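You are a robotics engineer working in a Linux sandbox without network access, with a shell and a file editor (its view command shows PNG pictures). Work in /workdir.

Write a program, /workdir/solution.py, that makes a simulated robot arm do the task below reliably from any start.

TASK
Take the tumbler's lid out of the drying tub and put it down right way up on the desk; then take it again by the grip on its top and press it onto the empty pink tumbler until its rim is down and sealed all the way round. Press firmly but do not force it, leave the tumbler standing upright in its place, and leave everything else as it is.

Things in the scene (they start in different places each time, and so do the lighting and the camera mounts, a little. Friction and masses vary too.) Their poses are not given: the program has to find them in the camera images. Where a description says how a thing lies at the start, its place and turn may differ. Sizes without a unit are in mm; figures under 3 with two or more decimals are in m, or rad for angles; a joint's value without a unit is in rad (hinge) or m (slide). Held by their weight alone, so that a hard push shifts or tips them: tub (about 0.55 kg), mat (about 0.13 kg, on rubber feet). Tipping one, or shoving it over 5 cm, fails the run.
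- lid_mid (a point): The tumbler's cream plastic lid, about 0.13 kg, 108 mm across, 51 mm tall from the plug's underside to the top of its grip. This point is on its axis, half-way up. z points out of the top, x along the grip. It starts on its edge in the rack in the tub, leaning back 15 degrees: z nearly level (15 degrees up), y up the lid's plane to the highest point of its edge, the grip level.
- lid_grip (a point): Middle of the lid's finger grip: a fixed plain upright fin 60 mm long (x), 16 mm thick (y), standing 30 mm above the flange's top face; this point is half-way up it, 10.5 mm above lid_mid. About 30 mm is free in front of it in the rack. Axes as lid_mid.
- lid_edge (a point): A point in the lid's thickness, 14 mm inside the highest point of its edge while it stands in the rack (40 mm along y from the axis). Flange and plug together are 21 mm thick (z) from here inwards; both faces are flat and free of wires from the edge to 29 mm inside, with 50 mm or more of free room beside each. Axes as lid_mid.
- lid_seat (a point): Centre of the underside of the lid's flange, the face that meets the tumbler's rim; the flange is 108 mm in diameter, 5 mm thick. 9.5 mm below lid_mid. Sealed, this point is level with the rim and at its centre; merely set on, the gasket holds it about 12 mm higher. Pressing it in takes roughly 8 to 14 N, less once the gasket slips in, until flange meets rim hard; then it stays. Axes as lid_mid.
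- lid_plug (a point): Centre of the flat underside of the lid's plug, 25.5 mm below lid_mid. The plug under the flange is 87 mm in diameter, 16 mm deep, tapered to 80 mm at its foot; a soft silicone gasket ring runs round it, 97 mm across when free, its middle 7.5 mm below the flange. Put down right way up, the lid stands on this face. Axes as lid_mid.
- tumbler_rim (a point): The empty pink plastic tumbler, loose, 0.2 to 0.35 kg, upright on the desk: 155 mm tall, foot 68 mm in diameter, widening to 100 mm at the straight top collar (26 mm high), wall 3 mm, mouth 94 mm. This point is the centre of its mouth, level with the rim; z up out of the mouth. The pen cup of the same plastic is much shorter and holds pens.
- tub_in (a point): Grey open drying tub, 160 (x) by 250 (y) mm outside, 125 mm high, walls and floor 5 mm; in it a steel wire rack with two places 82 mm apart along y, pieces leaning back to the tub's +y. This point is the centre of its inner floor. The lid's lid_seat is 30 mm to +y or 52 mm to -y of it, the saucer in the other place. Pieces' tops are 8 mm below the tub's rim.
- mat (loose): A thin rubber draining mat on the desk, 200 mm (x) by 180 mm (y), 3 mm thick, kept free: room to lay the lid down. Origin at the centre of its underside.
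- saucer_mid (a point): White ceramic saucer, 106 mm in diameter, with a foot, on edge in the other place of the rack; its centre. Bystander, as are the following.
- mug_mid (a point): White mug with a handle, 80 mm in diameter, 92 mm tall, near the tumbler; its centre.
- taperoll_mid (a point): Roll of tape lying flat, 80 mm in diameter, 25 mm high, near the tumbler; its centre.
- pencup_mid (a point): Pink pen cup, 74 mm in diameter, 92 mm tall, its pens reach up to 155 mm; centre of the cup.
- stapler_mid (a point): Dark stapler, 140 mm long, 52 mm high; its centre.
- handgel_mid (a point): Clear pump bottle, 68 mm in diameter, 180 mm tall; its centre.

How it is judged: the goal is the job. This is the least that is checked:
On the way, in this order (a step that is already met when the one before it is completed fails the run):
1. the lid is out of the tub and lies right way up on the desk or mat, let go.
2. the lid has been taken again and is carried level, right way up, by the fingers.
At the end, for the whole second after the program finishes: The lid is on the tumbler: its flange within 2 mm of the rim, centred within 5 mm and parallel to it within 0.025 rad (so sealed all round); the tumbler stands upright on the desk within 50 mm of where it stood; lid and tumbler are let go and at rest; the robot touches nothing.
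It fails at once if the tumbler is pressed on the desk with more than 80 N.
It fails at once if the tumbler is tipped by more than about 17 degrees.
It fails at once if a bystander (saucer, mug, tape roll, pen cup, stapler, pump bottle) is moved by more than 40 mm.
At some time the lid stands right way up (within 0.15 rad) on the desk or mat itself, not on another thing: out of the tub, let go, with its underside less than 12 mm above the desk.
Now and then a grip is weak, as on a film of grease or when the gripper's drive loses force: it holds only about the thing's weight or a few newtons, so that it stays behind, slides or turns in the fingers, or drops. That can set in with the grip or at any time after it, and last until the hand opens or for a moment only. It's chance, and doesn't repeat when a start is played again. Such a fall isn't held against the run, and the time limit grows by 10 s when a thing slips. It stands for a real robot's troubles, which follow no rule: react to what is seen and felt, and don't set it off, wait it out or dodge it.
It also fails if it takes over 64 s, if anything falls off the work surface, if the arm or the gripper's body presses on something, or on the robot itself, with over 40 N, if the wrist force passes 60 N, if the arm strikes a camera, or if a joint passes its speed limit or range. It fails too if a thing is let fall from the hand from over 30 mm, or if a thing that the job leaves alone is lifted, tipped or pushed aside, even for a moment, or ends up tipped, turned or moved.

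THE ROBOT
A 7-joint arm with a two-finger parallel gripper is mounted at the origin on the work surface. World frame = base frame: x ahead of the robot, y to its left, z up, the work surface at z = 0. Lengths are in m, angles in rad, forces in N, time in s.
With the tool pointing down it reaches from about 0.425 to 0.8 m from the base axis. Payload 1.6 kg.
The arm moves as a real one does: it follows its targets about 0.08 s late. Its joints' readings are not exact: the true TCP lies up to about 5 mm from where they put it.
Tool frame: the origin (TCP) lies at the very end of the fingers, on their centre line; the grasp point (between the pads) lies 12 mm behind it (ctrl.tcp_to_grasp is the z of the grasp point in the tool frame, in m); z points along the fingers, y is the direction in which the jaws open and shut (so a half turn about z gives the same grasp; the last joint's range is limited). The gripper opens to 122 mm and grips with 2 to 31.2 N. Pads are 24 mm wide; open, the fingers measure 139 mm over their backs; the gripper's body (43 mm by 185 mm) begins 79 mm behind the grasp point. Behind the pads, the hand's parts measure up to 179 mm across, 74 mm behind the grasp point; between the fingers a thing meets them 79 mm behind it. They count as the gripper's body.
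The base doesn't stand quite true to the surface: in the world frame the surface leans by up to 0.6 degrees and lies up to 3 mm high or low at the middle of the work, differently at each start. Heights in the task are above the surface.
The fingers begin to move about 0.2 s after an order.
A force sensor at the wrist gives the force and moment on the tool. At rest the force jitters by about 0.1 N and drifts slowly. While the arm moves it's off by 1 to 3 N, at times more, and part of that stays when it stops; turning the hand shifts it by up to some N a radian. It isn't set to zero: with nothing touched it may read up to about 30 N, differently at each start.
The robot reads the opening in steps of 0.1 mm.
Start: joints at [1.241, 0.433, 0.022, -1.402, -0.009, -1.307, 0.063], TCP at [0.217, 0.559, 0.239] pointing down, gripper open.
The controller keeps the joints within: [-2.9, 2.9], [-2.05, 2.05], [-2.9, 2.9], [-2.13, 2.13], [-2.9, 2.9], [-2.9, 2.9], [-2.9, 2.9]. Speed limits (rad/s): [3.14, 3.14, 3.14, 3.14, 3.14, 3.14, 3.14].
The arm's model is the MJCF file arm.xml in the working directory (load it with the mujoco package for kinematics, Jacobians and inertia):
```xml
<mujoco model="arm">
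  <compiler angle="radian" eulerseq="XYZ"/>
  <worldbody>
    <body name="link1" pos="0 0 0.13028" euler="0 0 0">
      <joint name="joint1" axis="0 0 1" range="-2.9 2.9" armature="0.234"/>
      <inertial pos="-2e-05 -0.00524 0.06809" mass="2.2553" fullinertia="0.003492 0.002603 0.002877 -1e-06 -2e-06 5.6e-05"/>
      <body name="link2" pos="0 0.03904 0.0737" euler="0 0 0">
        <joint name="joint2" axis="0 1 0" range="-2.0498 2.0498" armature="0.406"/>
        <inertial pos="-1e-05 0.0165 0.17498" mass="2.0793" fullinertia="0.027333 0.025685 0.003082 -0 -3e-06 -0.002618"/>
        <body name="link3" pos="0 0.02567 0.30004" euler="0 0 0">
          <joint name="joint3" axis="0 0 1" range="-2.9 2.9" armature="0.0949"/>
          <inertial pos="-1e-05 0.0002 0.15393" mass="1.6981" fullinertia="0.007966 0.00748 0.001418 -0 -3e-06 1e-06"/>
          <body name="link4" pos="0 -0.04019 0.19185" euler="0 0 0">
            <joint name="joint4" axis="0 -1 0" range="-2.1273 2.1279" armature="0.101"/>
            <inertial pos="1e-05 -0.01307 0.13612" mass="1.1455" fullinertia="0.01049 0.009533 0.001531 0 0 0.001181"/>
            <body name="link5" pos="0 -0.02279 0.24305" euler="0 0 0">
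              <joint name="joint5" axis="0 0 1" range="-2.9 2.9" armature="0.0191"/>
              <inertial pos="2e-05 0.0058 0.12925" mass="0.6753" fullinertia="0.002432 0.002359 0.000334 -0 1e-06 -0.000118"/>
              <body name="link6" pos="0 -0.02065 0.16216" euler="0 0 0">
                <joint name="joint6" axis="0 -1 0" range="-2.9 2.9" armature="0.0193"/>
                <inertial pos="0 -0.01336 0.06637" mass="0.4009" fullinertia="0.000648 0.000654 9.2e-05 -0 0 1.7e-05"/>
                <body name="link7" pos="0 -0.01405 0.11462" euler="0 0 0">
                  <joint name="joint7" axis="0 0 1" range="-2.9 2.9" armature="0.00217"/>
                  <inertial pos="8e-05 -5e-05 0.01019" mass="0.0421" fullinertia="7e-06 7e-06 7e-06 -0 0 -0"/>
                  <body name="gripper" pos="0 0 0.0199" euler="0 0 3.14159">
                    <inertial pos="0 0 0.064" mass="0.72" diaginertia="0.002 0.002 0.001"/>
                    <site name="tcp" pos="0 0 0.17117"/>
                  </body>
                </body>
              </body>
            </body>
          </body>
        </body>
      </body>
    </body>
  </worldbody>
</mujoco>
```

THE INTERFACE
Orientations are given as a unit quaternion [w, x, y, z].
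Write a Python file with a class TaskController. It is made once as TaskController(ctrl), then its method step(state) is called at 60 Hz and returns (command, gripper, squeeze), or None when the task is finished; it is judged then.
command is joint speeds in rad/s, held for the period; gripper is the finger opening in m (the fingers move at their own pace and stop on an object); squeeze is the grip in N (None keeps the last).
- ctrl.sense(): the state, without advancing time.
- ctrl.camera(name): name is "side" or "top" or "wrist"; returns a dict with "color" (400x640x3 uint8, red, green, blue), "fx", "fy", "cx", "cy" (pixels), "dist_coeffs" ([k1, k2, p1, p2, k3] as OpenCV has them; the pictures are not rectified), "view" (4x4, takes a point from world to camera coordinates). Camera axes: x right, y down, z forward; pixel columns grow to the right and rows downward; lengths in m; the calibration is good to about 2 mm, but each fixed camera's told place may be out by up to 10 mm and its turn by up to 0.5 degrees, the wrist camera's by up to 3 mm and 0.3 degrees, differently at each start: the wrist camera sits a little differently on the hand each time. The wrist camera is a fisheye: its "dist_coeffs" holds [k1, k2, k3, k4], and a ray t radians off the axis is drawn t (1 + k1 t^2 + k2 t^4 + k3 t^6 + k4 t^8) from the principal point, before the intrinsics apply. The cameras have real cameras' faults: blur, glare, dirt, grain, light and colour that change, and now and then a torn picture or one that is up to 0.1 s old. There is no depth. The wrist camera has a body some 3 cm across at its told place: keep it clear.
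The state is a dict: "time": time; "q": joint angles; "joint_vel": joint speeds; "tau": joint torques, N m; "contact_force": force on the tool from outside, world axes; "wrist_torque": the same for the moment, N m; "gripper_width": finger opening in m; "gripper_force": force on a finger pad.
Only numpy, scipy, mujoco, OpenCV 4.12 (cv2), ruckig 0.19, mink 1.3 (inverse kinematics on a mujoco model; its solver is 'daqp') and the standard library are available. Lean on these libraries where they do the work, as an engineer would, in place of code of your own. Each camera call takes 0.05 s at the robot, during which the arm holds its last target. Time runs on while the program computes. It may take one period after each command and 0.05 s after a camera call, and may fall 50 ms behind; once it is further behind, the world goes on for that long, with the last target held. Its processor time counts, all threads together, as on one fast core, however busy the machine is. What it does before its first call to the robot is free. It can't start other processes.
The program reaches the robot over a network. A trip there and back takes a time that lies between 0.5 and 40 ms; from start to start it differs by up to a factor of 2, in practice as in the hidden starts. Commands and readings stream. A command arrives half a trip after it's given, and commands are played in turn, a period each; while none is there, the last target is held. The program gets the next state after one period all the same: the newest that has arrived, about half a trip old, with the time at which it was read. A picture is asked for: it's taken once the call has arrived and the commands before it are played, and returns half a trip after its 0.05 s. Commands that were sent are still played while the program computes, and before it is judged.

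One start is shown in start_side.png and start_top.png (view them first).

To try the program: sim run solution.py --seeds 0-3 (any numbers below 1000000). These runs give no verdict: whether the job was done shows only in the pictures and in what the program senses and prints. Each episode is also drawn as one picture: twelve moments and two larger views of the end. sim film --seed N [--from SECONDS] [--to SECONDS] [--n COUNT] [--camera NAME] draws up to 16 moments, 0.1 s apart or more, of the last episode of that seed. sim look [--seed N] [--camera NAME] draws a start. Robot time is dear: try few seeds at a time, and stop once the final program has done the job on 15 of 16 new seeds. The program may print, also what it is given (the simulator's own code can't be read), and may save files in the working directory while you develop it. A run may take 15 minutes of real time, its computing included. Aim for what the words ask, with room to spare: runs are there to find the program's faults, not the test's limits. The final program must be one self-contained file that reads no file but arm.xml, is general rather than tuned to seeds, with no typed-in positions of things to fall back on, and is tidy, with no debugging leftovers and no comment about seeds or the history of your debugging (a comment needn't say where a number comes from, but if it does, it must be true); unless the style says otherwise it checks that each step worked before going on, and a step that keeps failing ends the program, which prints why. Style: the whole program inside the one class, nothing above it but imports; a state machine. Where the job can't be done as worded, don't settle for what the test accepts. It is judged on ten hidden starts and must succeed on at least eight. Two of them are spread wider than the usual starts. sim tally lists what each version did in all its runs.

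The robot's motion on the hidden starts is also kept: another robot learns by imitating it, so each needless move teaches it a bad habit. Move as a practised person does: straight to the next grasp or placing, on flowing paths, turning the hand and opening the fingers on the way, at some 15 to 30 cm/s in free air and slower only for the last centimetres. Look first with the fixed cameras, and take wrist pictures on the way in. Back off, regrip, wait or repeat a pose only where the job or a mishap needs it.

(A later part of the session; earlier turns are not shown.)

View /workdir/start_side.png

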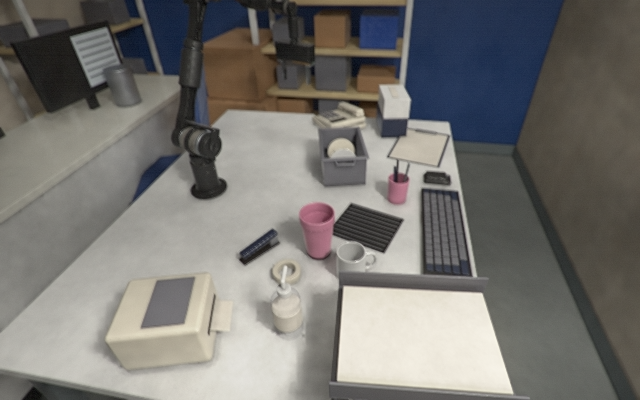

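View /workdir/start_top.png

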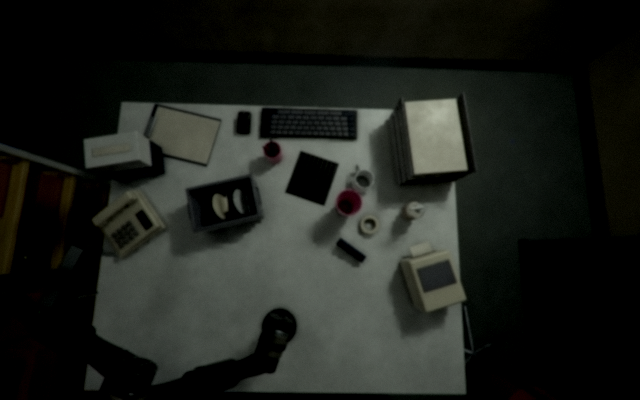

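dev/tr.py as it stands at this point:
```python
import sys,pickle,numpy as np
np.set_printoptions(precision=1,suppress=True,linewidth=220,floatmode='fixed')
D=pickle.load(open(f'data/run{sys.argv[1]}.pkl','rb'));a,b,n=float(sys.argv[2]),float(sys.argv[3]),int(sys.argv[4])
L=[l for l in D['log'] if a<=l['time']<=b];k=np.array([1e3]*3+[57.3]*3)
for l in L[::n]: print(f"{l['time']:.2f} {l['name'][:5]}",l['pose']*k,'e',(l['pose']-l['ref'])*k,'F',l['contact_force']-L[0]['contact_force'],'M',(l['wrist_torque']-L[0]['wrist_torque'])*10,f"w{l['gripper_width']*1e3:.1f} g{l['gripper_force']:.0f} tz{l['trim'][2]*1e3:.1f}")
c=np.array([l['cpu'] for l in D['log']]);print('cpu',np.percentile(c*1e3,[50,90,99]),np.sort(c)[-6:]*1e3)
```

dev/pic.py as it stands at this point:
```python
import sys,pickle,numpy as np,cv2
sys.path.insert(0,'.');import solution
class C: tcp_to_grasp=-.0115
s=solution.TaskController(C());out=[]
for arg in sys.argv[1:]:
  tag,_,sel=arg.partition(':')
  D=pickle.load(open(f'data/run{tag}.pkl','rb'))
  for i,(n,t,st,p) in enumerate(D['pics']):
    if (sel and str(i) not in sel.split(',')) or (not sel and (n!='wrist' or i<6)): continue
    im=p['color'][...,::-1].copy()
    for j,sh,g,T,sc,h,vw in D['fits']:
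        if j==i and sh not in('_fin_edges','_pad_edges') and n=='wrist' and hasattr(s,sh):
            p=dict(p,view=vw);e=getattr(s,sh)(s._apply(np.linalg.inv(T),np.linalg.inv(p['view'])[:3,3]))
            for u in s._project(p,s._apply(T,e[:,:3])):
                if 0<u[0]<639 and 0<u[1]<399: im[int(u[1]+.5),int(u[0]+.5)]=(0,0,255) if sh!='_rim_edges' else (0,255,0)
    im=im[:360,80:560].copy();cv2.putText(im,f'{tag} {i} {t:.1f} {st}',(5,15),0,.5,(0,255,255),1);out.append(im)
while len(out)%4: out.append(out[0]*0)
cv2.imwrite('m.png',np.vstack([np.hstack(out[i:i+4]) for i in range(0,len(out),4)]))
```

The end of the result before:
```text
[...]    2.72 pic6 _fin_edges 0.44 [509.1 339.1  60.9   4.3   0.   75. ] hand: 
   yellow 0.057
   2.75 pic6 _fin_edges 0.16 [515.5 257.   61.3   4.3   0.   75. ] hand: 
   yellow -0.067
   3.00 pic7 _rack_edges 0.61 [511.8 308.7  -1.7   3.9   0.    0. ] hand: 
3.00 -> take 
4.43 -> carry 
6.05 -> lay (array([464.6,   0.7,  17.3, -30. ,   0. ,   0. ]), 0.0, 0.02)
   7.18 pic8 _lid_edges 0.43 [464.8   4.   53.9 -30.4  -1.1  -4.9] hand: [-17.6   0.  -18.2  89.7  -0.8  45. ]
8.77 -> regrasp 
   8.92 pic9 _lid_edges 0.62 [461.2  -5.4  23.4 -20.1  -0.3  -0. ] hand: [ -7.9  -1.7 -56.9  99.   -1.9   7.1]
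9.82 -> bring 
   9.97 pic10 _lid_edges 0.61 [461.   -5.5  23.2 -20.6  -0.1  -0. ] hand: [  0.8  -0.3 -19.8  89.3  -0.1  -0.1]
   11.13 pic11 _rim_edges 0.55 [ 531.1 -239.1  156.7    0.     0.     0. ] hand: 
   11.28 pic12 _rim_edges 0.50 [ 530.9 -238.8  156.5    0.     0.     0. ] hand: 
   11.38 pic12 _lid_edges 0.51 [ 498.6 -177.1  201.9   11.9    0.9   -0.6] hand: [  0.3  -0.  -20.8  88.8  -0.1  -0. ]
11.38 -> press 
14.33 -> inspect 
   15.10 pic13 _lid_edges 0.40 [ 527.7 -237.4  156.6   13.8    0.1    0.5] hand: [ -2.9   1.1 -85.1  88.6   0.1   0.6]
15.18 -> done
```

```bash
cd /workdir; python dev/tr.py 16951 6.8 9.0 5;python dev/tr.py 16951 11.3 15.2 5; python dev/pic.py 16951
```

View /workdir/m.png

View /workdir/pics/film_18_4.png

```text
6.80 lay [ 465.9   11.6  124.0 -120.6  -48.2    0.3] e [ 1.9 10.4 20.4 -0.8  2.6  0.5] F [0.0 0.0 0.0] M [0.0 0.0 0.0] w59.8 g30 tz-4.3
6.88 lay [ 465.6    7.4  107.0 -121.4  -49.2    0.5] e [ 1.6  6.9 20.0 -1.5  1.7  0.8] F [1.5 0.9 1.3] M [ 1.0 -0.5 -0.4] w59.8 g30 tz-4.4
6.97 lay [ 465.6    7.1   90.5 -121.4  -49.5    0.5] e [ 1.7  6.6 18.2 -1.5  1.4  0.8] F [ 2.2 -0.2  1.3] M [ 1.0 -0.3 -0.5] w59.8 g30 tz-4.5
7.10 lay [ 465.3    5.0   69.0 -120.8  -50.1    0.2] e [ 1.3  4.5  7.3 -1.0  0.8  0.5] F [ 0.7  0.0 -1.1] M [ 2.6 -1.3 -0.4] w59.8 g30 tz-4.8
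7.18 lay [ 465.4    2.5   64.9 -120.7  -50.6    0.3] e [ 1.5  2.1  8.8 -0.9  0.4  0.6] F [ 1.3 -0.8  3.1] M [-0.5  0.1 -0.2] w59.8 g30 tz-5.4
7.27 lay [ 464.5    1.6   57.0 -120.5  -50.7    0.0] e [ 0.6  1.1  3.3 -0.7  0.3  0.3] F [0.6 0.6 0.7] M [ 2.0 -0.6 -0.8] w59.8 g30 tz-5.8
7.35 lay [ 464.3   -0.3   54.2 -120.4  -51.0   -0.0] e [ 0.3 -0.8  3.4 -0.6 -0.0  0.2] F [ 1.4 -0.1  1.5] M [ 1.0 -0.5 -0.4] w59.8 g30 tz-5.9
7.43 lay [ 464.1   -1.3   51.2 -120.3  -51.1   -0.1] e [ 0.2 -1.8  3.7 -0.4 -0.1  0.1] F [1.0 1.5 3.5] M [ 0.9  0.1 -0.9] w59.8 g30 tz-6.0
7.52 lay [ 464.5   -1.6   51.0 -119.6  -51.4   -0.4] e [-0.3  0.2 -0.1 -0.5 -0.2  0.4] F [-0.1  1.2 10.0] M [-4.9  4.1 -1.6] w59.8 g30 tz-6.1
7.60 lay [ 464.4   -0.8   51.5 -120.0  -51.6    0.1] e [-0.3  0.9  0.4 -0.8 -0.3  0.9] F [ 0.6 -0.4  6.1] M [-5.2  1.5 -0.1] w59.8 g30 tz-6.1
7.68 lay [ 464.7   -1.4   51.3 -119.2  -51.5   -0.6] e [-0.0  0.4  0.2 -0.1 -0.2  0.2] F [1.3 1.4 6.2] M [-1.2  1.7 -1.2] w59.8 g30 tz-6.1
7.77 lay [ 463.5   -1.7   49.7 -118.8  -51.4   -1.2] e [-1.2  0.1 -1.4  0.3 -0.2 -0.4] F [ 0.7 -0.2  1.5] M [ 0.3  0.3 -0.6] w69.1 g0 tz-6.0
7.85 lay [ 464.3   -3.1   50.5 -119.0  -51.4   -1.0] e [-0.4 -1.3 -1.4  0.1 -0.1 -0.2] F [1.7 0.0 3.2] M [-0.8  0.3 -0.3] w82.0 g0 tz-5.9
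7.93 lay [ 464.1   -3.9   50.3 -119.1  -51.4   -1.1] e [-0.6 -2.2 -5.8  0.1 -0.1 -0.3] F [1.0 1.1 2.7] M [-0.4  0.4 -0.5] w85.2 g0 tz-5.5
8.02 lay [ 462.5   -4.7   51.8 -118.9  -51.6   -1.6] e [ -2.2  -3.0 -11.8   0.3  -0.8  -0.8] F [-0.1  0.5  1.7] M [ 0.3  0.5 -1.0] w85.8 g0 tz-5.2
8.10 lay [ 463.4   -4.6   59.0 -118.9  -51.1   -1.4] e [ -1.3  -2.9 -12.6   0.2  -2.0  -0.6] F [ 0.4 -1.0  1.3] M [-0.4  0.4 -0.7] w86.0 g0 tz-4.8
8.18 lay [ 464.5   -3.1   68.8 -119.0  -49.4   -1.2] e [-0.2 -1.6 -8.4  0.1 -3.6 -0.4] F [ 1.0 -1.3  2.6] M [-0.6  0.7 -0.4] w86.0 g0 tz-4.6
8.27 lay [ 464.9   -0.9   75.0 -118.9  -45.9   -1.1] e [ 0.2  0.3 -4.0  0.3 -5.2 -0.4] F [1.1 1.2 3.3] M [-0.6  0.7 -0.6] w86.0 g0 tz-4.5
8.35 lay [ 464.9   -1.7   77.9 -118.9  -41.1   -0.9] e [ 0.2 -0.8 -1.2  0.2 -7.0 -0.4] F [0.9 1.0 3.1] M [-1.4  1.1 -0.1] w86.0 g0 tz-4.5
8.43 lay [ 464.5   -1.2   78.3 -118.8  -34.6   -0.9] e [-0.1 -0.6 -0.8  0.4 -8.1 -0.5] F [-0.2  0.7  2.9] M [-1.3  1.6 -0.2] w86.0 g0 tz-4.4
8.52 lay [ 464.2   -1.7   79.1 -118.8  -27.1   -0.8] e [-0.4 -1.5  0.1  0.4 -8.4 -0.5] F [-0.9 -0.0  3.0] M [-2.4  2.1  0.3] w86.0 g0 tz-4.4
8.60 lay [ 463.8   -2.0   79.9 -118.8  -19.5   -0.7] e [-0.9 -2.2  0.8  0.4 -7.7 -0.5] F [ 0.1 -0.4  2.7] M [-3.0  2.7  0.4] w86.0 g0 tz-4.4
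8.68 lay [ 463.3   -3.1   80.3 -118.8  -12.6   -0.6] e [-1.3 -3.5  1.3  0.3 -6.2 -0.5] F [1.0 0.3 3.6] M [-3.6  3.0  0.6] w86.0 g0 tz-4.5
8.77 regra [ 462.9   -7.0   80.4 -119.2   -7.2   -0.5] e [-1.7 -7.6  1.3 -0.0 -4.5 -0.4] F [1.5 0.5 3.8] M [-4.3  3.2  1.0] w86.0 g0 tz-4.5
8.90 regra [ 461.4   -8.4   80.0 -119.6   -3.1   -0.5] e [-3.2 -9.1  0.9 -0.4 -2.4 -0.4] F [1.0 2.8 3.5] M [-3.3  3.9  0.9] w86.0 g0 tz-4.8
8.98 regra [ 463.2   -1.3   79.6 -118.8   -1.0   -0.3] e [-1.3 -2.0  1.0  0.2 -0.9 -0.3] F [1.4 1.2 3.8] M [-4.2  3.7  1.3] w86.0 g0 tz-4.9
cpu [0.0 1.4 6.3] [  7.7   7.8   8.6   9.1  13.0 337.0]
11.30 bring [ 506.6 -177.8  223.1  -74.2    0.0   -0.6] e [-4.6 10.1  0.8  0.4  0.0 -0.6] F [0.0 0.0 0.0] M [0.0 0.0 0.0] w60.7 g30 tz-4.2
11.38 press [ 510.9 -180.3  222.9  -73.9    0.0   -0.2] e [-2.5 13.0  2.1  0.7  0.0 -0.2] F [ 1.2  3.6 -0.9] M [ 3.1 -2.7  0.2] w60.7 g30 tz-4.3
11.47 press [ 512.6 -190.5  222.3  -74.4   -0.2   -0.2] e [-4.0 11.2  4.5  0.2 -0.2 -0.2] F [ 2.0 -0.5 -1.0] M [-0.7 -1.4  0.1] w60.7 g30 tz-4.4
11.55 press [ 516.1 -201.0  219.1  -74.6   -0.2   -0.1] e [-4.0  9.8  7.2  0.0 -0.2 -0.1] F [ 1.6  0.3 -0.8] M [-0.3 -1.9  0.3] w60.7 g30 tz-4.5
11.63 press [ 519.7 -211.6  213.5  -74.7   -0.2   -0.0] e [-3.9  8.4  8.0 -0.1 -0.2 -0.0] F [ 2.2 -0.3 -1.6] M [ 0.5 -2.1  0.1] w60.7 g30 tz-4.6
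11.72 press [ 522.3 -222.2  206.6  -74.8   -0.1   -0.1] e [-4.6  6.6  5.5 -0.2 -0.1 -0.1] F [ 2.2  1.1 -1.3] M [ 0.1 -2.0  0.1] w60.7 g30 tz-4.7
11.80 press [ 525.0 -232.5  201.8  -75.0   -0.1   -0.1] e [-4.6  2.9  2.7 -0.4 -0.1 -0.1] F [ 2.7 -0.1 -1.1] M [ 0.1 -1.8  0.2] w60.7 g30 tz-4.7
11.88 press [ 527.2 -242.6  199.9  -75.3   -0.2    0.0] e [-3.5 -4.4  1.4 -0.7 -0.2  0.0] F [ 0.3 -0.3  0.2] M [ 0.3 -1.8  0.3] w60.7 g30 tz-4.8
11.97 press [ 527.9 -249.3  199.7  -75.6   -0.6    0.1] e [ -3.0 -10.8   1.4  -1.0  -0.6   0.1] F [ 1.5 -0.8 -0.0] M [-0.3 -1.5  0.1] w60.7 g30 tz-5.1
12.05 press [ 527.9 -246.3  199.6  -75.3   -0.3   -0.1] e [-3.0 -7.8  3.8 -0.7 -0.3 -0.1] F [ 1.3 -1.5 -0.4] M [-0.7 -1.5  0.2] w60.7 g30 tz-5.4
12.13 press [ 531.2 -239.4  198.0  -74.6   -0.0   -0.0] e [ 0.3 -0.9  4.6  0.0 -0.0 -0.0] F [ 1.6  0.4 -1.1] M [ 0.6 -1.5  0.2] w60.7 g30 tz-5.8
12.22 press [ 536.5 -234.8  196.7  -74.0   -0.3    0.4] e [ 5.6  3.7  5.9  0.6 -0.3  0.4] F [ 1.7 -0.1 -0.4] M [-0.2 -1.7  0.1] w60.7 g30 tz-6.4
12.30 press [ 536.6 -234.1  193.0  -73.8   -0.2    0.4] e [ 5.7  4.4  4.7  0.8 -0.2  0.4] F [ 1.4  0.1 -0.8] M [ 0.6 -2.7  0.2] w60.7 g30 tz-7.0
12.38 press [ 535.4 -235.9  191.8  -73.7   -0.3    0.4] e [ 4.6  2.6  5.9  1.0 -0.3  0.4] F [ 2.0 -0.9  6.9] M [ 2.5 -3.8  0.8] w60.7 g30 tz-7.0
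12.47 press [ 535.6 -236.0  191.1  -73.8   -0.3    0.6] e [ 4.8  2.5  7.8  0.8 -0.3  0.6] F [ 1.4  0.7 10.9] M [ 4.5 -5.4  0.6] w60.7 g30 tz-7.0
12.55 press [ 536.8 -235.5  190.6  -73.9   -0.4    0.7] e [ 5.9  3.0  9.8  0.7 -0.4  0.7] F [ 2.5  1.5 13.6] M [ 5.9 -7.3  0.5] w60.7 g30 tz-7.0
12.63 press [ 536.9 -236.4  190.3  -74.0   -0.4    0.8] e [ 6.0  2.1 11.4  0.6 -0.4  0.8] F [ 1.7  1.9 17.6] M [ 7.8 -8.0  1.0] w60.7 g30 tz-7.0
12.72 press [ 532.6 -238.1  186.9  -74.1   -0.3    0.1] e [ 1.7  0.4 10.2  0.6 -0.3  0.1] F [ 0.4  0.4 12.8] M [ 0.4 -2.8  0.6] w60.7 g30 tz-7.0
12.80 press [ 531.4 -239.2  184.8  -74.4   -0.2    0.0] e [ 0.5 -0.7 10.5  0.2 -0.2  0.0] F [ 2.3  0.9 12.9] M [ 2.2 -2.8  0.3] w60.7 g30 tz-7.0
12.88 press [ 531.5 -238.1  181.0  -74.2   -0.2   -0.1] e [ 0.7  0.3  9.2  0.4 -0.2 -0.1] F [ 2.1  0.2 10.2] M [ 0.3 -1.6  0.6] w60.7 g30 tz-7.0
12.97 press [ 531.4 -238.5  178.1  -74.4   -0.1   -0.0] e [ 0.6  0.0  8.8  0.2 -0.1 -0.0] F [ 2.1  0.6 11.3] M [ 1.7 -2.9  0.5] w60.7 g30 tz-7.0
13.05 press [ 531.5 -238.8  177.3  -74.4   -0.1   -0.0] e [ 0.6 -0.3 10.3  0.2 -0.1 -0.0] F [ 2.3  0.9 15.7] M [ 2.7 -2.3  0.4] w60.7 g30 tz-7.0
13.13 press [ 531.5 -238.7  177.2  -74.4   -0.1   -0.0] e [ 0.7 -0.3 11.5  0.2 -0.1 -0.0] F [ 2.0  1.2 19.6] M [ 3.3 -1.2  0.6] w60.7 g30 tz-7.0
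13.22 press [ 531.5 -238.8  177.2  -74.4   -0.2    0.0] e [ 0.7 -0.3 12.1  0.2 -0.2  0.0] F [ 1.3  1.7 21.9] M [3.5 0.5 0.4] w60.7 g30 tz-7.0
13.30 press [ 531.5 -238.8  177.2  -74.4   -0.2    0.0] e [ 0.7 -0.3 12.3  0.2 -0.2  0.0] F [ 1.0  1.8 23.1] M [3.7 1.4 0.5] w60.7 g30 tz-7.0
13.38 press [ 531.5 -238.8  177.2  -74.5   -0.2    0.0] e [ 0.7 -0.3 12.4  0.2 -0.2  0.0] F [ 1.0  2.1 23.2] M [3.8 1.3 0.6] w60.7 g30 tz-7.0
13.47 press [ 531.5 -238.8  177.2  -74.5   -0.2    0.0] e [ 0.6 -0.3 12.5  0.2 -0.2  0.0] F [ 1.4  2.0 23.2] M [3.8 1.6 0.7] w60.7 g30 tz-7.0
13.55 press [ 531.5 -238.8  177.2  -74.5   -0.1    0.1] e [ 0.7 -0.3 10.5  0.2 -0.1  0.1] F [ 1.3  2.0 23.1] M [3.7 1.7 0.7] w60.7 g30 tz-7.0
13.63 press [ 531.5 -238.8  177.2  -74.5   -0.1    0.0] e [ 0.6 -0.3  8.0  0.2 -0.1  0.0] F [ 2.6  1.4 21.5] M [ 2.5 -1.6  1.0] w60.7 g30 tz-7.0
13.72 press [ 531.4 -238.8  177.2  -74.5   -0.1    0.0] e [ 0.6 -0.3  5.5  0.1 -0.1  0.0] F [ 2.7  1.1 19.7] M [ 2.1 -1.8  0.8] w60.7 g30 tz-7.0
13.80 press [ 531.4 -238.8  177.3  -74.6   -0.0   -0.0] e [ 0.6 -0.3  3.1  0.0 -0.0 -0.0] F [ 3.6  0.2 16.5] M [ 0.9 -4.2  0.6] w60.7 g30 tz-7.0
13.88 press [ 531.2 -238.7  177.3  -74.8    0.1   -0.0] e [ 0.3 -0.2  0.7 -0.2  0.1 -0.0] F [ 4.4 -0.6 12.9] M [-0.5 -7.0  0.3] w60.7 g30 tz-7.0
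13.97 press [ 530.2 -238.4  177.4  -75.6    0.3   -0.2] e [-0.7  0.0 -1.8 -1.0  0.3 -0.2] F [ 3.7 -1.1  9.8] M [-0.7 -8.6 -0.3] w60.7 g30 tz-7.0
14.05 press [ 528.8 -237.9  177.5  -75.6    0.5   -0.3] e [-2.1  0.6 -3.7 -1.0  0.5 -0.3] F [ 4.1 -0.4  7.3] M [ 0.5 -9.8 -0.0] w60.7 g30 tz-7.0
14.13 press [ 527.7 -237.5  177.7  -75.5    0.6   -0.5] e [-3.1  1.0 -3.5 -0.9  0.6 -0.5] F [ 3.2 -0.4  5.8] M [ 0.5 -8.1 -0.3] w60.7 g30 tz-7.0
14.22 press [ 527.7 -237.5  177.7  -75.4    0.6   -0.5] e [-3.1  1.0 -3.5 -0.7  0.6 -0.5] F [ 3.0 -0.4  6.0] M [ 0.5 -7.3 -0.2] w60.7 g30 tz-7.0
14.30 press [ 526.3 -237.3  176.3  -75.0    0.7   -0.8] e [-4.5  1.2 -4.9 -0.4  0.7 -0.8] F [ 1.0 -0.2 -0.4] M [-0.2 -1.6  0.4] w65.0 g0 tz-7.0
14.38 inspe [ 525.1 -237.2  176.5  -74.8    0.8   -0.9] e [-5.7  1.3 -5.0 -0.2  0.8 -0.9] F [0.8 0.1 1.2] M [ 0.3 -1.3  0.2] w78.7 g0 tz-6.0
14.47 inspe [ 528.1 -238.8  177.4  -74.8    0.3   -0.3] e [-2.7 -0.3 -6.6 -0.1  0.3 -0.3] F [ 1.6 -0.7  1.7] M [ 0.2 -1.6  0.3] w84.8 g0 tz-5.0
14.55 inspe [ 526.2 -238.5  180.0  -74.8    0.4   -0.5] e [ -4.7   0.0 -11.1  -0.1   0.4  -0.5] F [ 1.7 -0.0  0.5] M [-0.0 -1.9  0.1] w85.8 g0 tz-4.4
14.63 inspe [ 524.5 -238.2  187.8  -74.8    0.5   -0.7] e [ -6.4   0.3 -15.1  -0.2   0.5  -0.7] F [1.1 0.5 0.5] M [ 0.3 -1.6  0.3] w86.0 g0 tz-4.1
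14.72 inspe [ 526.4 -239.3  201.3  -74.8    0.2   -0.3] e [ -4.5  -0.8 -16.0  -0.2   0.2  -0.3] F [ 1.9  0.7 -0.6] M [-0.0 -2.1  0.2] w86.0 g0 tz-4.0
14.80 inspe [ 527.3 -240.0  216.7  -74.8    0.0   -0.1] e [ -3.5  -1.5 -14.8  -0.2   0.0  -0.1] F [ 1.7 -1.3  1.6] M [ 0.1 -1.9  0.2] w86.0 g0 tz-4.0
14.88 inspe [ 527.4 -240.1  231.4  -74.8   -0.0   -0.0] e [ -3.4  -1.6 -11.2  -0.2  -0.0  -0.0] F [ 2.6  0.4 -0.4] M [ 0.1 -2.0  0.2] w86.0 g0 tz-4.0
15.02 inspe [ 527.4 -240.3  248.0  -74.8   -0.1    0.0] e [-3.4 -1.8 -1.0 -0.2 -0.1  0.0] F [ 1.5 -0.2  1.4] M [ 0.3 -1.5  0.2] w86.0 g0 tz-4.0
15.10 inspe [ 527.5 -240.2  250.4  -74.8   -0.0   -0.1] e [-3.4 -1.7 -0.6 -0.2 -0.0 -0.1] F [ 1.6 -0.1  0.2] M [ 0.3 -1.7  0.3] w86.0 g0 tz-4.3
15.18 done [ 528.2 -240.4  252.5  -74.8   -0.1    0.0] e [-2.7 -1.9  1.3 -0.2 -0.1  0.0] F [ 1.5 -0.3  0.3] M [ 0.1 -1.9  0.2] w86.0 g0 tz-4.5
cpu [0.0 1.4 6.3] [  7.7   7.8   8.6   9.1  13.0 337.0]
```

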